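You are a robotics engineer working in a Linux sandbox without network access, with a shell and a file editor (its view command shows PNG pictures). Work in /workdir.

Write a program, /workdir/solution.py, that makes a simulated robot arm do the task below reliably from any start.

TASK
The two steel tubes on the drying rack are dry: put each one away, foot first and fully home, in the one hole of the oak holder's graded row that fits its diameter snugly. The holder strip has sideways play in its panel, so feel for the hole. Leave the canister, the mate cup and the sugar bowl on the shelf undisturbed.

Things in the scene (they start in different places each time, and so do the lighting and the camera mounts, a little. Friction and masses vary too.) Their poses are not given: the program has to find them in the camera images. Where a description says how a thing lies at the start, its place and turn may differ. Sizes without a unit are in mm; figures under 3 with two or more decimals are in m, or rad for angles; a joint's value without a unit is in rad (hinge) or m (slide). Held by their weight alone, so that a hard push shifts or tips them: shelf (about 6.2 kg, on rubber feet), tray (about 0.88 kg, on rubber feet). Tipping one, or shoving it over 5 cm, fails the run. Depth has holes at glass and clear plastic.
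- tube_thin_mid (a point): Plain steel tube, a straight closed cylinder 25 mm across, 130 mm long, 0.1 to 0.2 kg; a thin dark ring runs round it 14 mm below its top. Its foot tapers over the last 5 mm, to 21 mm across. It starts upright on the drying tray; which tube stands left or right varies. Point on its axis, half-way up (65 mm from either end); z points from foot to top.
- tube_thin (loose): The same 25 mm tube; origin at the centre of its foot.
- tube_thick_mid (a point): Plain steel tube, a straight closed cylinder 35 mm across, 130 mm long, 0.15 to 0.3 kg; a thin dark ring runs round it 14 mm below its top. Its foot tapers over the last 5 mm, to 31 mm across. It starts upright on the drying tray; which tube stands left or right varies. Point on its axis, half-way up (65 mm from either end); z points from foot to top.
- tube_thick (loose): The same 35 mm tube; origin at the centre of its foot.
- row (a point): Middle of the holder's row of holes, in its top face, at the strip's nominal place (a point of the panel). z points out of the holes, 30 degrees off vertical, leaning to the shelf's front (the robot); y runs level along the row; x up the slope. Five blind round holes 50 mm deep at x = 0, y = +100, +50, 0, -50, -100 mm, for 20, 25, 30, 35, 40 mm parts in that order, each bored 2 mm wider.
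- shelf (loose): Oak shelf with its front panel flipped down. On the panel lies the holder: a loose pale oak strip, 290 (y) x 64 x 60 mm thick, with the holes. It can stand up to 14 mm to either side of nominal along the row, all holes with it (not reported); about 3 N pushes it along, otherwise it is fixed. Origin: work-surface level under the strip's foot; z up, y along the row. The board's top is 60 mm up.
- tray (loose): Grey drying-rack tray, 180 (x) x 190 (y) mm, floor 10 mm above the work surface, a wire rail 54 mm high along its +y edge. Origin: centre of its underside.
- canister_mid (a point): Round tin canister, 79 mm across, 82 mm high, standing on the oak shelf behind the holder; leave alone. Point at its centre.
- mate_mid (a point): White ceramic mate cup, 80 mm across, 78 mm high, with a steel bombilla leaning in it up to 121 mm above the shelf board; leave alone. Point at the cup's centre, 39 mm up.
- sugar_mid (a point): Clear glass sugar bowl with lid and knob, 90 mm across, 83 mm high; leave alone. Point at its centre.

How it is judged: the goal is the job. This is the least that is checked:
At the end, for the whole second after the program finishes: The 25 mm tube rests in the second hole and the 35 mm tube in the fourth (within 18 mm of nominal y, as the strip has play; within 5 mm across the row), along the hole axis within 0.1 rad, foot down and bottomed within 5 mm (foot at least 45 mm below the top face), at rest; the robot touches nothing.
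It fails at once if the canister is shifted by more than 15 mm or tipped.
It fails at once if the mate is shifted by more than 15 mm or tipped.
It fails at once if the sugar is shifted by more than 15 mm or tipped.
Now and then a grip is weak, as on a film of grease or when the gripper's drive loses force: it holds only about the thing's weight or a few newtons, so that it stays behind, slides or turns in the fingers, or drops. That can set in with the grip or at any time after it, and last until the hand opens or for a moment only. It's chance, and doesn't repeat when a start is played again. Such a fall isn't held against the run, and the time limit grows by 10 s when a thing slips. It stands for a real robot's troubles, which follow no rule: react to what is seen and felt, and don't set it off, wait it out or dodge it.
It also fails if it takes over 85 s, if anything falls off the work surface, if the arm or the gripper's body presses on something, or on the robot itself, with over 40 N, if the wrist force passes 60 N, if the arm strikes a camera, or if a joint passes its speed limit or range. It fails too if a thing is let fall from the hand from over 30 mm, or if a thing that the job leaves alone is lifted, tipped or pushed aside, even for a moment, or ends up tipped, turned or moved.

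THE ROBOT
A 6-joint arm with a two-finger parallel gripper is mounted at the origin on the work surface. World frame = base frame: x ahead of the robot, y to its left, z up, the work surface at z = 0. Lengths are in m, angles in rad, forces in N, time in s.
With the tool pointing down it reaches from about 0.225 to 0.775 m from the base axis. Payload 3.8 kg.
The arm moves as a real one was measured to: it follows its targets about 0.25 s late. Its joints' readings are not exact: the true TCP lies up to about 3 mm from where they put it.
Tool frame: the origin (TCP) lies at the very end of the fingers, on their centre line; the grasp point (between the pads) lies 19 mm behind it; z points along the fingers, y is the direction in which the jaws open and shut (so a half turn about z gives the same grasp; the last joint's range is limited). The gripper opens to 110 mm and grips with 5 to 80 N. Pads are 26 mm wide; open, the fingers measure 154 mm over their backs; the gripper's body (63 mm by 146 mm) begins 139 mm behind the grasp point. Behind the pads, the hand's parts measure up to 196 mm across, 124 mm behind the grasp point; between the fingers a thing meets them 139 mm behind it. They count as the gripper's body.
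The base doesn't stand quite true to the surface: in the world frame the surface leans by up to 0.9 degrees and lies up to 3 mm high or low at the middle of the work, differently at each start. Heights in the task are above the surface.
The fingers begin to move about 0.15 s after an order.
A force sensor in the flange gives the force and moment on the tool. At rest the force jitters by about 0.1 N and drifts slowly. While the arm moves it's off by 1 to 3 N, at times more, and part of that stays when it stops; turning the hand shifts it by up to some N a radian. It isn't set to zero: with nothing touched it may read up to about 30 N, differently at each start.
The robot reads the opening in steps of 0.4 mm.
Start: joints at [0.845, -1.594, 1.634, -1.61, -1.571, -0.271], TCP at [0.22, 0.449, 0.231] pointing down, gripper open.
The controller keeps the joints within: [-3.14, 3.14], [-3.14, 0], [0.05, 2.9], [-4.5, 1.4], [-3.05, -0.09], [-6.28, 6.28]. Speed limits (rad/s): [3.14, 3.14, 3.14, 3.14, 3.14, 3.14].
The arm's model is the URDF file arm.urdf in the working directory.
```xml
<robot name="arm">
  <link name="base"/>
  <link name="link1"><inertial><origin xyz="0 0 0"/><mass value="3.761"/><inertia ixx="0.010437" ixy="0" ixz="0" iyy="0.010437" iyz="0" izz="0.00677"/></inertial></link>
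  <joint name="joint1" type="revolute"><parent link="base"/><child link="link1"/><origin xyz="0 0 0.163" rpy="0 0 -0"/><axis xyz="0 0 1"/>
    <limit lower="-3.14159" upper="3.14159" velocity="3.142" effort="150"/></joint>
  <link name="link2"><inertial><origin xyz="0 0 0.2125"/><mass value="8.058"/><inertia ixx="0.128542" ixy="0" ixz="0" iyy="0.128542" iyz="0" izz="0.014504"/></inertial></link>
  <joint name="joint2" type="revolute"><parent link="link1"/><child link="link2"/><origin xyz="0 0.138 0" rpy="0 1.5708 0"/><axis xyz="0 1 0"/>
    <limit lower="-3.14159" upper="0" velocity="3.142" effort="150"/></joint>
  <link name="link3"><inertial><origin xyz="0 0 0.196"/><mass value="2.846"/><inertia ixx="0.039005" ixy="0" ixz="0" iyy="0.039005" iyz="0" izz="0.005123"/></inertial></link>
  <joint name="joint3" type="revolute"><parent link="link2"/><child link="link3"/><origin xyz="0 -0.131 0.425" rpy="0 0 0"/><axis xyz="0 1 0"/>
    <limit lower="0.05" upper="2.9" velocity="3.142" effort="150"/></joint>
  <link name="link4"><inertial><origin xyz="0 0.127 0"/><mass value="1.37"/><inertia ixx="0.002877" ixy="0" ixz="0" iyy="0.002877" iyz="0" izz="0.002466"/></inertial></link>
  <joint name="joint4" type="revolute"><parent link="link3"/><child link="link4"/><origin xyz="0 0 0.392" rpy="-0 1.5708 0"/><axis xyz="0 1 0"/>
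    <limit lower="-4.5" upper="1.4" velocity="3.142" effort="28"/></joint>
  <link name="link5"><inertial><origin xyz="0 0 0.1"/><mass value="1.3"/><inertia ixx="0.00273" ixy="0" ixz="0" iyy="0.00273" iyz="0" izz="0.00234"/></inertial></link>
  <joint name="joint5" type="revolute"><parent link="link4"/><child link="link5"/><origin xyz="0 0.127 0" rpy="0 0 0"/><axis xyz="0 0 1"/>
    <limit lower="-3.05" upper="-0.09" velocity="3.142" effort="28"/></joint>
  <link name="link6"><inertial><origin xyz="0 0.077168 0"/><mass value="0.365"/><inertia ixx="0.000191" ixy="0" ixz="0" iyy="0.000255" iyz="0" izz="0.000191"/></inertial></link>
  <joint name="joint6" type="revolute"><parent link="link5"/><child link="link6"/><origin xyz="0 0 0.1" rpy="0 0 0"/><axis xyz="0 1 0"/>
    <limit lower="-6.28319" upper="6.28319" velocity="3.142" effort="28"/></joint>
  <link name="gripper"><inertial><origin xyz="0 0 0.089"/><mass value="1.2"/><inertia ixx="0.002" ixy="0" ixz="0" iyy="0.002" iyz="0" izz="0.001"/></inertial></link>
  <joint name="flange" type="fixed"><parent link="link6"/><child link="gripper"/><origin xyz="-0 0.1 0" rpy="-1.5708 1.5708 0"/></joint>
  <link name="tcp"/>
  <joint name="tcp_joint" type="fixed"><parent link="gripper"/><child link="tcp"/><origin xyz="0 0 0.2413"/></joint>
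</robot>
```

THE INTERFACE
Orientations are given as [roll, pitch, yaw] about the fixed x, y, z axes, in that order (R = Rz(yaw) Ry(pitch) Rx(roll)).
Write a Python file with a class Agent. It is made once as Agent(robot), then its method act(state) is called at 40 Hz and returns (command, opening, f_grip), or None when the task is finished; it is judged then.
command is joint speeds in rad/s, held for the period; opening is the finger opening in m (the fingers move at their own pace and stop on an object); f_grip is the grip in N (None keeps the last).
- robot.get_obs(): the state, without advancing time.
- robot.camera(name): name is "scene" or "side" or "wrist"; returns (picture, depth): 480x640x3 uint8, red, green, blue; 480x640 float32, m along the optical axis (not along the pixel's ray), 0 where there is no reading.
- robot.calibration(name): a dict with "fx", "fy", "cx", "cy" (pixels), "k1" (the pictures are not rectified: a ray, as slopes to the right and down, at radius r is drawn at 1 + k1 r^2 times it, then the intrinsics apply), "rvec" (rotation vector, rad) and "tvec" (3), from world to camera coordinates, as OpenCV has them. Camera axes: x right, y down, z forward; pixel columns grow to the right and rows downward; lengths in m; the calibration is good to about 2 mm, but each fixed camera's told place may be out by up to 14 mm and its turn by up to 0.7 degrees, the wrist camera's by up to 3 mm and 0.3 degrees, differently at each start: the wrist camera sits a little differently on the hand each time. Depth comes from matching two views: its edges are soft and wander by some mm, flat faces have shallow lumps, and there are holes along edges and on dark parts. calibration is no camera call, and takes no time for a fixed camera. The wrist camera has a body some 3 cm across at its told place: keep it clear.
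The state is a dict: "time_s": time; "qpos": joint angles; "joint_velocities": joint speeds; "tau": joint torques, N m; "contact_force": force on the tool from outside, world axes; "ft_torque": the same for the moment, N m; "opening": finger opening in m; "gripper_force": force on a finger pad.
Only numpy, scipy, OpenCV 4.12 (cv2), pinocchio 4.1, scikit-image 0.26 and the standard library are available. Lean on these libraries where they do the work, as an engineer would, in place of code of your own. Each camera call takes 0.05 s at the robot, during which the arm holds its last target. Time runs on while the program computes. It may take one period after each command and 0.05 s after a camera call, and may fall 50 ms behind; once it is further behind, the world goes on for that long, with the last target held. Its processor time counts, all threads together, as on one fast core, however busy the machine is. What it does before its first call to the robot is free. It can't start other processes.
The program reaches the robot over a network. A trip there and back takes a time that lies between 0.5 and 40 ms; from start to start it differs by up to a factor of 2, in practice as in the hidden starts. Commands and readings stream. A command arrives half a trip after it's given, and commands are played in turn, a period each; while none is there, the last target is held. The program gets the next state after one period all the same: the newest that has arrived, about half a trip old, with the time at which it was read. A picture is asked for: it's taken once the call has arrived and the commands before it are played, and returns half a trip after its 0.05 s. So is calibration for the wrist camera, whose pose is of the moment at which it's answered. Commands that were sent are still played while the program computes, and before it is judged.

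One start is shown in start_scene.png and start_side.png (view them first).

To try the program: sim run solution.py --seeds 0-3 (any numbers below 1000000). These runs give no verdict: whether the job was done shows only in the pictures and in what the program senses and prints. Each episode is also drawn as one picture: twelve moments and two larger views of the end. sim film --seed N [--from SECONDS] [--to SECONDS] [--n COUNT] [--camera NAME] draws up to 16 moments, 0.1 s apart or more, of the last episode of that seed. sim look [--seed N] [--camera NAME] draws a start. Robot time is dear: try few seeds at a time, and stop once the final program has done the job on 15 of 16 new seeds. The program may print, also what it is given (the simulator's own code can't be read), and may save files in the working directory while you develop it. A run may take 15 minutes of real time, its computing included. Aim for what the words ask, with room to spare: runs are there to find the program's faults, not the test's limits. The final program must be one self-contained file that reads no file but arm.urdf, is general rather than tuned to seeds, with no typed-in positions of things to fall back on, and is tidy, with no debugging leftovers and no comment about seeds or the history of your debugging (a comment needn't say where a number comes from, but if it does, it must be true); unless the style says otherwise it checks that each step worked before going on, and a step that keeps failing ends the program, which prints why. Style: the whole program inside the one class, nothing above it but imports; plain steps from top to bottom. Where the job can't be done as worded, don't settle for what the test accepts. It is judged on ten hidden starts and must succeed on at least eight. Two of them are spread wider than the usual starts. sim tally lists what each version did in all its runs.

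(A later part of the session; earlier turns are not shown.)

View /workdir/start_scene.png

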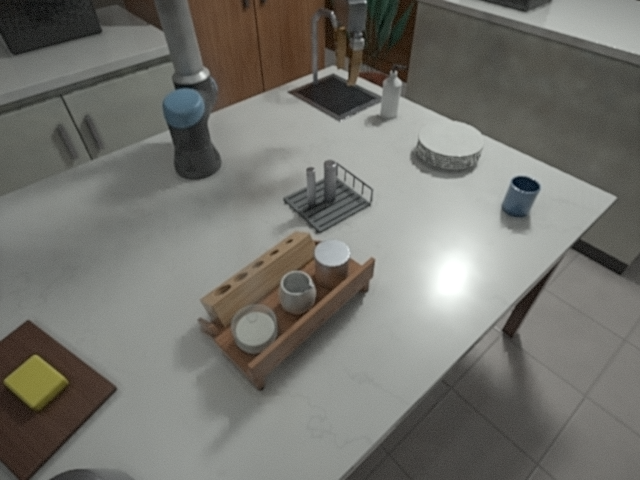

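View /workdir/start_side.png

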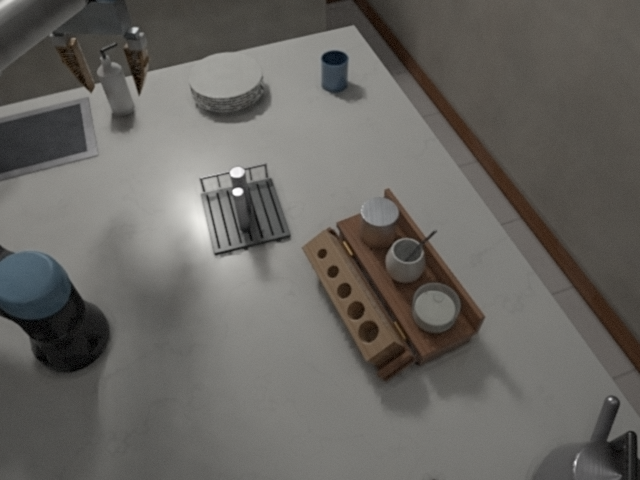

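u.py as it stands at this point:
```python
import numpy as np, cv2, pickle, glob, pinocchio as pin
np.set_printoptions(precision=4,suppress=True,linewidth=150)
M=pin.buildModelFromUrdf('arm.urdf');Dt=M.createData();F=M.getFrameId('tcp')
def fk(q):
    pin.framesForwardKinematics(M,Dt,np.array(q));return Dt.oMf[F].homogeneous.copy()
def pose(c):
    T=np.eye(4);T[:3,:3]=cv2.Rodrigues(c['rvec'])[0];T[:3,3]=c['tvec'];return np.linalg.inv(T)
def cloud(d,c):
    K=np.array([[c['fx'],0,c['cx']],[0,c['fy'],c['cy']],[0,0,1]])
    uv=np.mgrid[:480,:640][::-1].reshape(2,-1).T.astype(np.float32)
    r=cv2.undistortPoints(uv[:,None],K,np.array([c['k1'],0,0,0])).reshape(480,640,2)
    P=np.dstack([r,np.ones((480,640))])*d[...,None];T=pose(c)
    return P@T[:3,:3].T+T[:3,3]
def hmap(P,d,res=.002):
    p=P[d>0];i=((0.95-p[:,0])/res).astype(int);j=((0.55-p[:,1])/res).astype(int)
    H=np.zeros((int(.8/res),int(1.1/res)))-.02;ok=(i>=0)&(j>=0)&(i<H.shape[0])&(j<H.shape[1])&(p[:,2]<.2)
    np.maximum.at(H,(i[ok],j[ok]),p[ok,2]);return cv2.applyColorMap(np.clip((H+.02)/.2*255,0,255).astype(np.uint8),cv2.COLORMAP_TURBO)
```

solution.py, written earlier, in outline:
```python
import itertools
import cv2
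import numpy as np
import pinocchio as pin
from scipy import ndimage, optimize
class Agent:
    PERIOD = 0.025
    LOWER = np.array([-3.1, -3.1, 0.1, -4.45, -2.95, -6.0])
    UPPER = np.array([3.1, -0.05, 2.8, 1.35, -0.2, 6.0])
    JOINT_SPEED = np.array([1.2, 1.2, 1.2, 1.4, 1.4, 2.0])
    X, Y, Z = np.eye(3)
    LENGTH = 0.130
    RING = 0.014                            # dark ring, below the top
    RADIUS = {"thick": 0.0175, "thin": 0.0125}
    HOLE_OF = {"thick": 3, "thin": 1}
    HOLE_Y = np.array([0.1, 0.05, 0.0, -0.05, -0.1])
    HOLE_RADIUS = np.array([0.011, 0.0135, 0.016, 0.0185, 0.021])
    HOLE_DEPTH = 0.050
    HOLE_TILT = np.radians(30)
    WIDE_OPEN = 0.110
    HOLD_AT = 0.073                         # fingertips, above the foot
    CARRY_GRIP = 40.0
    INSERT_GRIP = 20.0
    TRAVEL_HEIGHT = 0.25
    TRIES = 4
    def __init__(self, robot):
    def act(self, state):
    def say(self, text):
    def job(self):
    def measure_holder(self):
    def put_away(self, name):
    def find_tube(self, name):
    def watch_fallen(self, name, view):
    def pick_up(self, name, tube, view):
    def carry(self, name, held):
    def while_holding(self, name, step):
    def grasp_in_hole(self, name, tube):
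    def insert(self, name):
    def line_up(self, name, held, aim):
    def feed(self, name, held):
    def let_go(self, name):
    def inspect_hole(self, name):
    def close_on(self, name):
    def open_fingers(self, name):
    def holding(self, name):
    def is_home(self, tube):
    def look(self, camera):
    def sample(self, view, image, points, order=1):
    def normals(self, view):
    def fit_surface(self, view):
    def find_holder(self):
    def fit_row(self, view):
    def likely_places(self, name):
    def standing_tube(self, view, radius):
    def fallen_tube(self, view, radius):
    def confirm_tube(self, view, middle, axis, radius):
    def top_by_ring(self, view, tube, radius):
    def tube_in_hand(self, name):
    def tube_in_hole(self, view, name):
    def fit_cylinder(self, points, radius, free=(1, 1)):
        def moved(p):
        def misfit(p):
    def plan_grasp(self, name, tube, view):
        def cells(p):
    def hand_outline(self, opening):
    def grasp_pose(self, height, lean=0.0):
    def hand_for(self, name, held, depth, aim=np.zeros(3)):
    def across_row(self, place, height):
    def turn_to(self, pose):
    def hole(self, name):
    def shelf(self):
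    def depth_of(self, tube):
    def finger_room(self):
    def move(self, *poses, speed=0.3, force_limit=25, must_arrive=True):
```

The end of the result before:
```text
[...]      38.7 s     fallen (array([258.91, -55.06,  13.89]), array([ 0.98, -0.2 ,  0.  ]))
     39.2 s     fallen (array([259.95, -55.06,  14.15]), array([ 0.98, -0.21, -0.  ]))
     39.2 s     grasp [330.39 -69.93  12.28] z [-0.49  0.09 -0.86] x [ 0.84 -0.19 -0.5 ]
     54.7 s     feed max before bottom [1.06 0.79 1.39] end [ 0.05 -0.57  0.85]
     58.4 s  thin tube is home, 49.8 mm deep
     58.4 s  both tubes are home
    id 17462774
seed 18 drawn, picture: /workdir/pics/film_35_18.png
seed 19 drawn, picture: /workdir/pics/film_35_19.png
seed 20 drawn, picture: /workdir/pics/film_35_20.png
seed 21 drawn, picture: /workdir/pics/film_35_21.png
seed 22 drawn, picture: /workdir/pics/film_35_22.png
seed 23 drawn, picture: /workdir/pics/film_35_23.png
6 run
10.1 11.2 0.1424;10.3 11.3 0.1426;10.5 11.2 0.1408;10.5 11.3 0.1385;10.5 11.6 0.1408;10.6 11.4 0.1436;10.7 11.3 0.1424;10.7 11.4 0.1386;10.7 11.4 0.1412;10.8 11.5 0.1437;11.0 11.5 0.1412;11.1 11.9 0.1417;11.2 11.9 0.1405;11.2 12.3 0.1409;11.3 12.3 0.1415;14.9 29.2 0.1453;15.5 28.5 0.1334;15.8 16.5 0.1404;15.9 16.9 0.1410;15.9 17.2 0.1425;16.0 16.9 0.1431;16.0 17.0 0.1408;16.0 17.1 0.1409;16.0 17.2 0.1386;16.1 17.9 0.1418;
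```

```bash
cd /workdir; awk '/^seed 13: /,/^seed 14: /' o.txt | grep 'held\|gf\|slip'; awk '/^seed 18: /,/^seed 19: /' o.txt | grep 'held\|gf\|slip'; grep held o.txt | grep 'pitch [3-9][0-9]'; cat > t3.py <<'E'
from u import *
import sys
from solution import Agent
def load(i,k):
    log,shots,row,surf=pickle.load(open(f'd/run_{i}.pkl','rb'))
    a=Agent(None);a.row=row;a.surface=surf;r,st,v=shots[k];a.state=st;a.target=st['qpos']
    px=np.indices((480,640))[::-1].reshape(2,-1).T.astype(np.float32)
    rays=np.dstack([cv2.undistortPoints(px[:,None],v['matrix'],v['lens']).reshape(480,640,2),np.ones((480,640))])
    v['points']=a.world(v['pose'],rays*v['depth'][...,None]);v['shade']=v['shade'].astype(float)
    return a,v,r,log
if __name__=='__main__':
    I=[]
    for i,k in ((17386616,2),(17254431,3)):
        a,v,r,log=load(i,k);t=a.fallen_tube(v,r)
        print(a.surface,a.fit_surface(v),a.height(t.translation,a.surface),a.height(t.translation,a.fit_surface(v)))
        I.append(np.hstack([cv2.cvtColor(np.clip(np.exp(v['shade']),0,255).astype(np.uint8),8),cv2.applyColorMap(np.clip(np.nan_to_num(a.height(v['points'],a.surface))*6000+60,0,255).astype(np.uint8),cv2.COLORMAP_TURBO)]))
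    cv2.imwrite('m.png',np.vstack(I))
    for st,q in log[::3]:
        if 44.5<st['time_s']<47.3 or 54.3<st['time_s']<56.8: print('%.2f'%st['time_s'],fk(st['qpos'])[2,3].round(4),st['contact_force'].round(1),round(st['opening'],4),round(st['gripper_force']))
E
python3 t3.py
```

View /workdir/m.png

```text
     12.9 s     held [-0.1   0.   71.87] pitch -0.1 inhole [-111.17  504.04    5.4 ] op 0.0322
     16.9 s     held [ 0.55  0.   71.98] pitch -0.5 inhole [-0.44  0.73 49.67] op 0.0326
     18.6 s     held [ 0.48  0.   72.01] pitch -0.5 inhole [-0.42  0.03  5.81] op 0.0326
     22.5 s     held [ 1.07  0.   71.49] pitch -0.7 inhole [ -0.04   0.12 -49.21] op 0.0326
     31.5 s     held [ 0.29  0.   72.19] pitch -0.6 inhole [-195.81  312.03   54.7 ] op 0.0222
     33.9 s     gf 0.1
     46.0 s     gf 0.0
     46.0 s     gf 1.4
     46.0 s     gf 40.0
     46.2 s     gf 9.7
     47.2 s  thin tube: it slipped out of the fingers
     55.4 s     gf 0.0
     55.4 s     gf 1.6
     55.5 s     gf 40.3
     56.2 s     gf 13.0
     56.3 s     gf 40.1
     56.7 s  thin tube: it slipped out of the fingers
     64.8 s     gf 1.4
     64.9 s     gf 40.3
     66.1 s     held [-65.1    0.    37.72] pitch 59.5 inhole [-290.41 -143.42  107.21] op 0.0183
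     69.9 s     held [-66.24   0.    38.26] pitch 59.7 inhole [-0.01  0.13 48.69] op 0.0206
     71.4 s     held [-66.43   0.    38.29] pitch 59.8 inhole [-0.06  0.09  6.15] op 0.0206
     75.4 s     held [-66.66   0.    38.94] pitch 59.5 inhole [ -0.48  -0.08 -54.16] op 0.0206
     13.5 s     held [ 0.11  0.   71.5 ] pitch -0.3 inhole [-88.64 463.55  -7.84] op 0.0322
     15.1 s     gf 0.1
     15.2 s     gf 0.0
     25.2 s     gf 1.6
     25.3 s     gf 40.0
     26.5 s     held [-44.59   0.    51.18] pitch 40.3 inhole [-155.58  227.28   29.33] op 0.0298
     28.6 s  thick tube: it slipped as it was lifted
     36.3 s     gf 1.6
     36.3 s     gf 40.2
     37.5 s     held [-63.88   0.    35.01] pitch 58.8 inhole [-153.19  229.37   34.91] op 0.0298
     40.8 s     held [-66.3    0.    41.13] pitch 57.3 inhole [-3.7  -1.82 44.55] op 0.0310
     42.3 s     held [-66.38   0.    41.22] pitch 57.3 inhole [-0.33  0.12  5.93] op 0.0310
     46.2 s     held [-65.55   0.    41.57] pitch 56.8 inhole [ -1.05  -0.17 -53.22] op 0.0310
     56.4 s     held [-0.39  0.   72.19] pitch -0.1 inhole [-142.89  377.89   24.19] op 0.0210
     60.1 s     held [-0.62  0.   72.38] pitch 0.1 inhole [-0.28  0.27 49.68] op 0.0222
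     61.7 s     held [-0.88  0.   72.49] pitch 0.1 inhole [-0.25  0.32  5.88] op 0.0222
     65.7 s     held [-0.61  0.   72.09] pitch 0.0 inhole [  0.66  -0.28 -49.37] op 0.0222
     66.1 s     held [-65.1    0.    37.72] pitch 59.5 inhole [-290.41 -143.42  107.21] op 0.0183
     69.9 s     held [-66.24   0.    38.26] pitch 59.7 inhole [-0.01  0.13 48.69] op 0.0206
     71.4 s     held [-66.43   0.    38.29] pitch 59.8 inhole [-0.06  0.09  6.15] op 0.0206
     75.4 s     held [-66.66   0.    38.94] pitch 59.5 inhole [ -0.48  -0.08 -54.16] op 0.0206
     30.3 s     held [-51.08   0.    45.55] pitch 45.5 inhole [-123.69  199.17   20.27] op 0.0318
     33.3 s     held [-51.09   0.    45.98] pitch 45.4 inhole [-0.49  0.14 49.52] op 0.0322
     34.9 s     held [-51.11   0.    45.92] pitch 45.5 inhole [-0.18  0.13  6.19] op 0.0322
     38.7 s     held [-50.04   0.    46.64] pitch 44.6 inhole [ -2.08   0.07 -50.61] op 0.0322
     26.5 s     held [-44.59   0.    51.18] pitch 40.3 inhole [-155.58  227.28   29.33] op 0.0298
     37.5 s     held [-63.88   0.    35.01] pitch 58.8 inhole [-153.19  229.37   34.91] op 0.0298
     40.8 s     held [-66.3    0.    41.13] pitch 57.3 inhole [-3.7  -1.82 44.55] op 0.0310
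     42.3 s     held [-66.38   0.    41.22] pitch 57.3 inhole [-0.33  0.12  5.93] op 0.0310
     46.2 s     held [-65.55   0.    41.57] pitch 56.8 inhole [ -1.05  -0.17 -53.22] op 0.0310
     45.5 s     held [-65.23   0.    37.93] pitch 59.6 inhole [-236.8    84.92   75.9 ] op 0.0187
     49.6 s     held [-64.63   0.    45.32] pitch 55.9 inhole [-6.72  0.02 46.72] op 0.0202
     51.1 s     held [-64.51   0.    45.51] pitch 55.8 inhole [-0.33  0.02  6.11] op 0.0202
     55.0 s     held [-63.7    0.    45.65] pitch 55.4 inhole [ -0.92   0.03 -53.14] op 0.0202
     44.4 s     held [-64.29   0.    33.23] pitch 59.5 inhole [-85.19 330.17  -6.8 ] op 0.0218
     47.7 s     held [-66.6    0.    34.73] pitch 59.6 inhole [-0.19  0.04 47.2 ] op 0.0222
     49.1 s     held [-66.69   0.    34.87] pitch 59.5 inhole [-0.18  0.03  6.22] op 0.0222
     53.1 s     held [-65.51   0.    34.58] pitch 59.3 inhole [ -0.66  -0.03 -52.4 ] op 0.0222
     45.2 s     held [-65.18   0.    36.96] pitch 58.8 inhole [-229.92   -0.66   73.1 ] op 0.0191
     49.2 s     held [-68.46   0.    38.89] pitch 58.9 inhole [ 0.01  0.02 46.17] op 0.0210
     50.6 s     held [-67.02   0.    37.94] pitch 59.0 inhole [-0.    0.02  8.06] op 0.0210
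     54.7 s     held [-66.47   0.    37.88] pitch 58.9 inhole [ -0.23   0.02 -53.01] op 0.0210
[-0.017  -0.0107  0.0113] [-0.0166 -0.0051  0.0115] 0.010787093079610115 0.011601280535902907
[-0.0119 -0.001   0.0067] [-0.0118  0.0035  0.007 ] 0.011361137358296289 0.01211738780589045
44.56 0.0199 [ 0.1 36.4 10.6] 0.0409 0
44.63 0.0197 [ 0.  36.4 10.8] 0.0409 0
44.71 0.0196 [ 0.1 36.7 10.5] 0.0409 0
44.78 0.0195 [-0.3 36.7 10.7] 0.0409 0
44.86 0.0194 [-0.2 36.9 10.5] 0.0409 0
44.93 0.0192 [-0.1 36.5 10.4] 0.0409 0
45.01 0.0189 [-0.2 36.7 10.7] 0.0409 0
45.08 0.0184 [ 0.2 36.4 10.6] 0.0409 0
45.16 0.0178 [ 0.  36.  11.1] 0.0409 0
45.23 0.0171 [ 0.1 36.2 11. ] 0.0409 0
45.31 0.0164 [ 0.2 36.6 10.9] 0.0409 0
45.38 0.0157 [-0.2 36.8 10.7] 0.0409 0
45.46 0.015 [ 0.6 36.8 10.8] 0.0409 0
45.53 0.0145 [ 0.5 36.  10.7] 0.0409 0
45.61 0.0141 [ 0.  36.5 10.7] 0.0409 0
45.68 0.0138 [ 0.2 36.5 10.4] 0.0409 0
45.76 0.0136 [ 0.3 36.5 10.5] 0.0409 0
45.83 0.0135 [ 0.2 36.5 10.6] 0.0409 0
45.91 0.0135 [ 0.5 36.5 10.5] 0.0409 0
45.98 0.0135 [ 0.2 36.1 10.8] 0.0318 0
46.06 0.0134 [ 0.1 36.2 10.7] 0.0206 40
46.13 0.0134 [ 0.4 36.5 11. ] 0.0206 40
46.21 0.0134 [ 0.2 36.5 11. ] 0.0195 17
46.28 0.0134 [ 0.5 36.7 11.3] 0.0214 8
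46.36 0.0134 [ 0.6 36.6 10.9] 0.0218 7
46.43 0.0134 [ 0.3 36.7 11.1] 0.0218 7
46.51 0.0134 [ 0.5 36.6 10.8] 0.0218 7
46.58 0.0136 [ 0.7 36.8  9.5] 0.0214 7
46.66 0.0146 [ 0.3 37.2  9.1] 0.0214 7
46.73 0.0169 [-0.3 36.8  9.1] 0.0202 7
46.81 0.0205 [ 0.1 37.  12. ] 0.0163 7
46.88 0.0247 [ 0.5 36.1 17.4] 0.0056 4
46.96 0.028 [-0.2 36.3 11. ] 0.0012 1
47.03 0.0301 [-0.2 36.4 10.1] 0.0004 0
47.11 0.0315 [-0.1 36.1  9.8] 0.0004 0
47.18 0.0323 [-0.4 36.1  9.8] 0.0004 0
47.26 0.0328 [-0.1 36.3  9.7] 0.0004 0
54.33 0.0168 [ 0.3 36.8 10.7] 0.0409 0
54.41 0.0166 [ 0.6 36.9 10.5] 0.0409 0
54.48 0.0161 [ 0.4 37.8 11.2] 0.0409 0
54.56 0.0156 [ 0.3 37.3 11.3] 0.0409 0
54.63 0.0149 [ 0.2 37.5 11.2] 0.0409 0
54.71 0.0142 [-0.1 37.5 11.1] 0.0409 0
54.78 0.0135 [ 0.4 36.8 10.4] 0.0409 0
54.86 0.0128 [-0.  37.3 10.8] 0.0409 0
54.93 0.0123 [-0.5 36.7 10.6] 0.0409 0
55.01 0.0118 [-0.1 37.  11.5] 0.0409 0
55.08 0.0115 [ 0.1 37.  11.3] 0.0409 0
55.16 0.0113 [ 0.2 36.7 11.2] 0.0409 0
55.23 0.0112 [ 0.2 36.9 10.7] 0.0409 0
55.31 0.0111 [ 0.4 36.8 11.1] 0.0409 0
55.38 0.0111 [ 0.1 36.8 11.1] 0.0381 0
55.46 0.011 [-0.  36.4 10.7] 0.0187 40
55.53 0.011 [ 0.  36.9 11. ] 0.0187 40
55.61 0.011 [ 0.3 36.7 11.1] 0.0187 40
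55.68 0.011 [-0.1 37.3 11. ] 0.0187 40
55.76 0.011 [ 0.2 37.  11. ] 0.0187 40
55.83 0.011 [ 0.3 36.5 11. ] 0.0187 40
55.91 0.011 [ 0.5 36.8 10.7] 0.0187 40
55.98 0.0111 [ 0.2 37.   9.6] 0.0183 40
56.06 0.0117 [ 0.7 37.1  9.3] 0.0183 40
56.13 0.0135 [-0.4 36.8  8.2] 0.0183 40
56.21 0.0167 [ 0.5 36.4  9. ] 0.021 13
56.28 0.0207 [ 0.1 36.7  8.9] 0.0214 11
56.36 0.0243 [-0.9 37.1  9.3] 0.0175 40
56.43 0.027 [-0.5 37.3  9.3] 0.0175 40
56.51 0.0286 [-0.1 37.   9.6] 0.0175 40
56.58 0.0296 [ 0.1 37.4  9.2] 0.0175 40
56.66 0.0302 [ 0.4 36.8  9.2] 0.0175 40
56.73 0.0305 [-0.5 36.8  9.1] 0.0175 40
```

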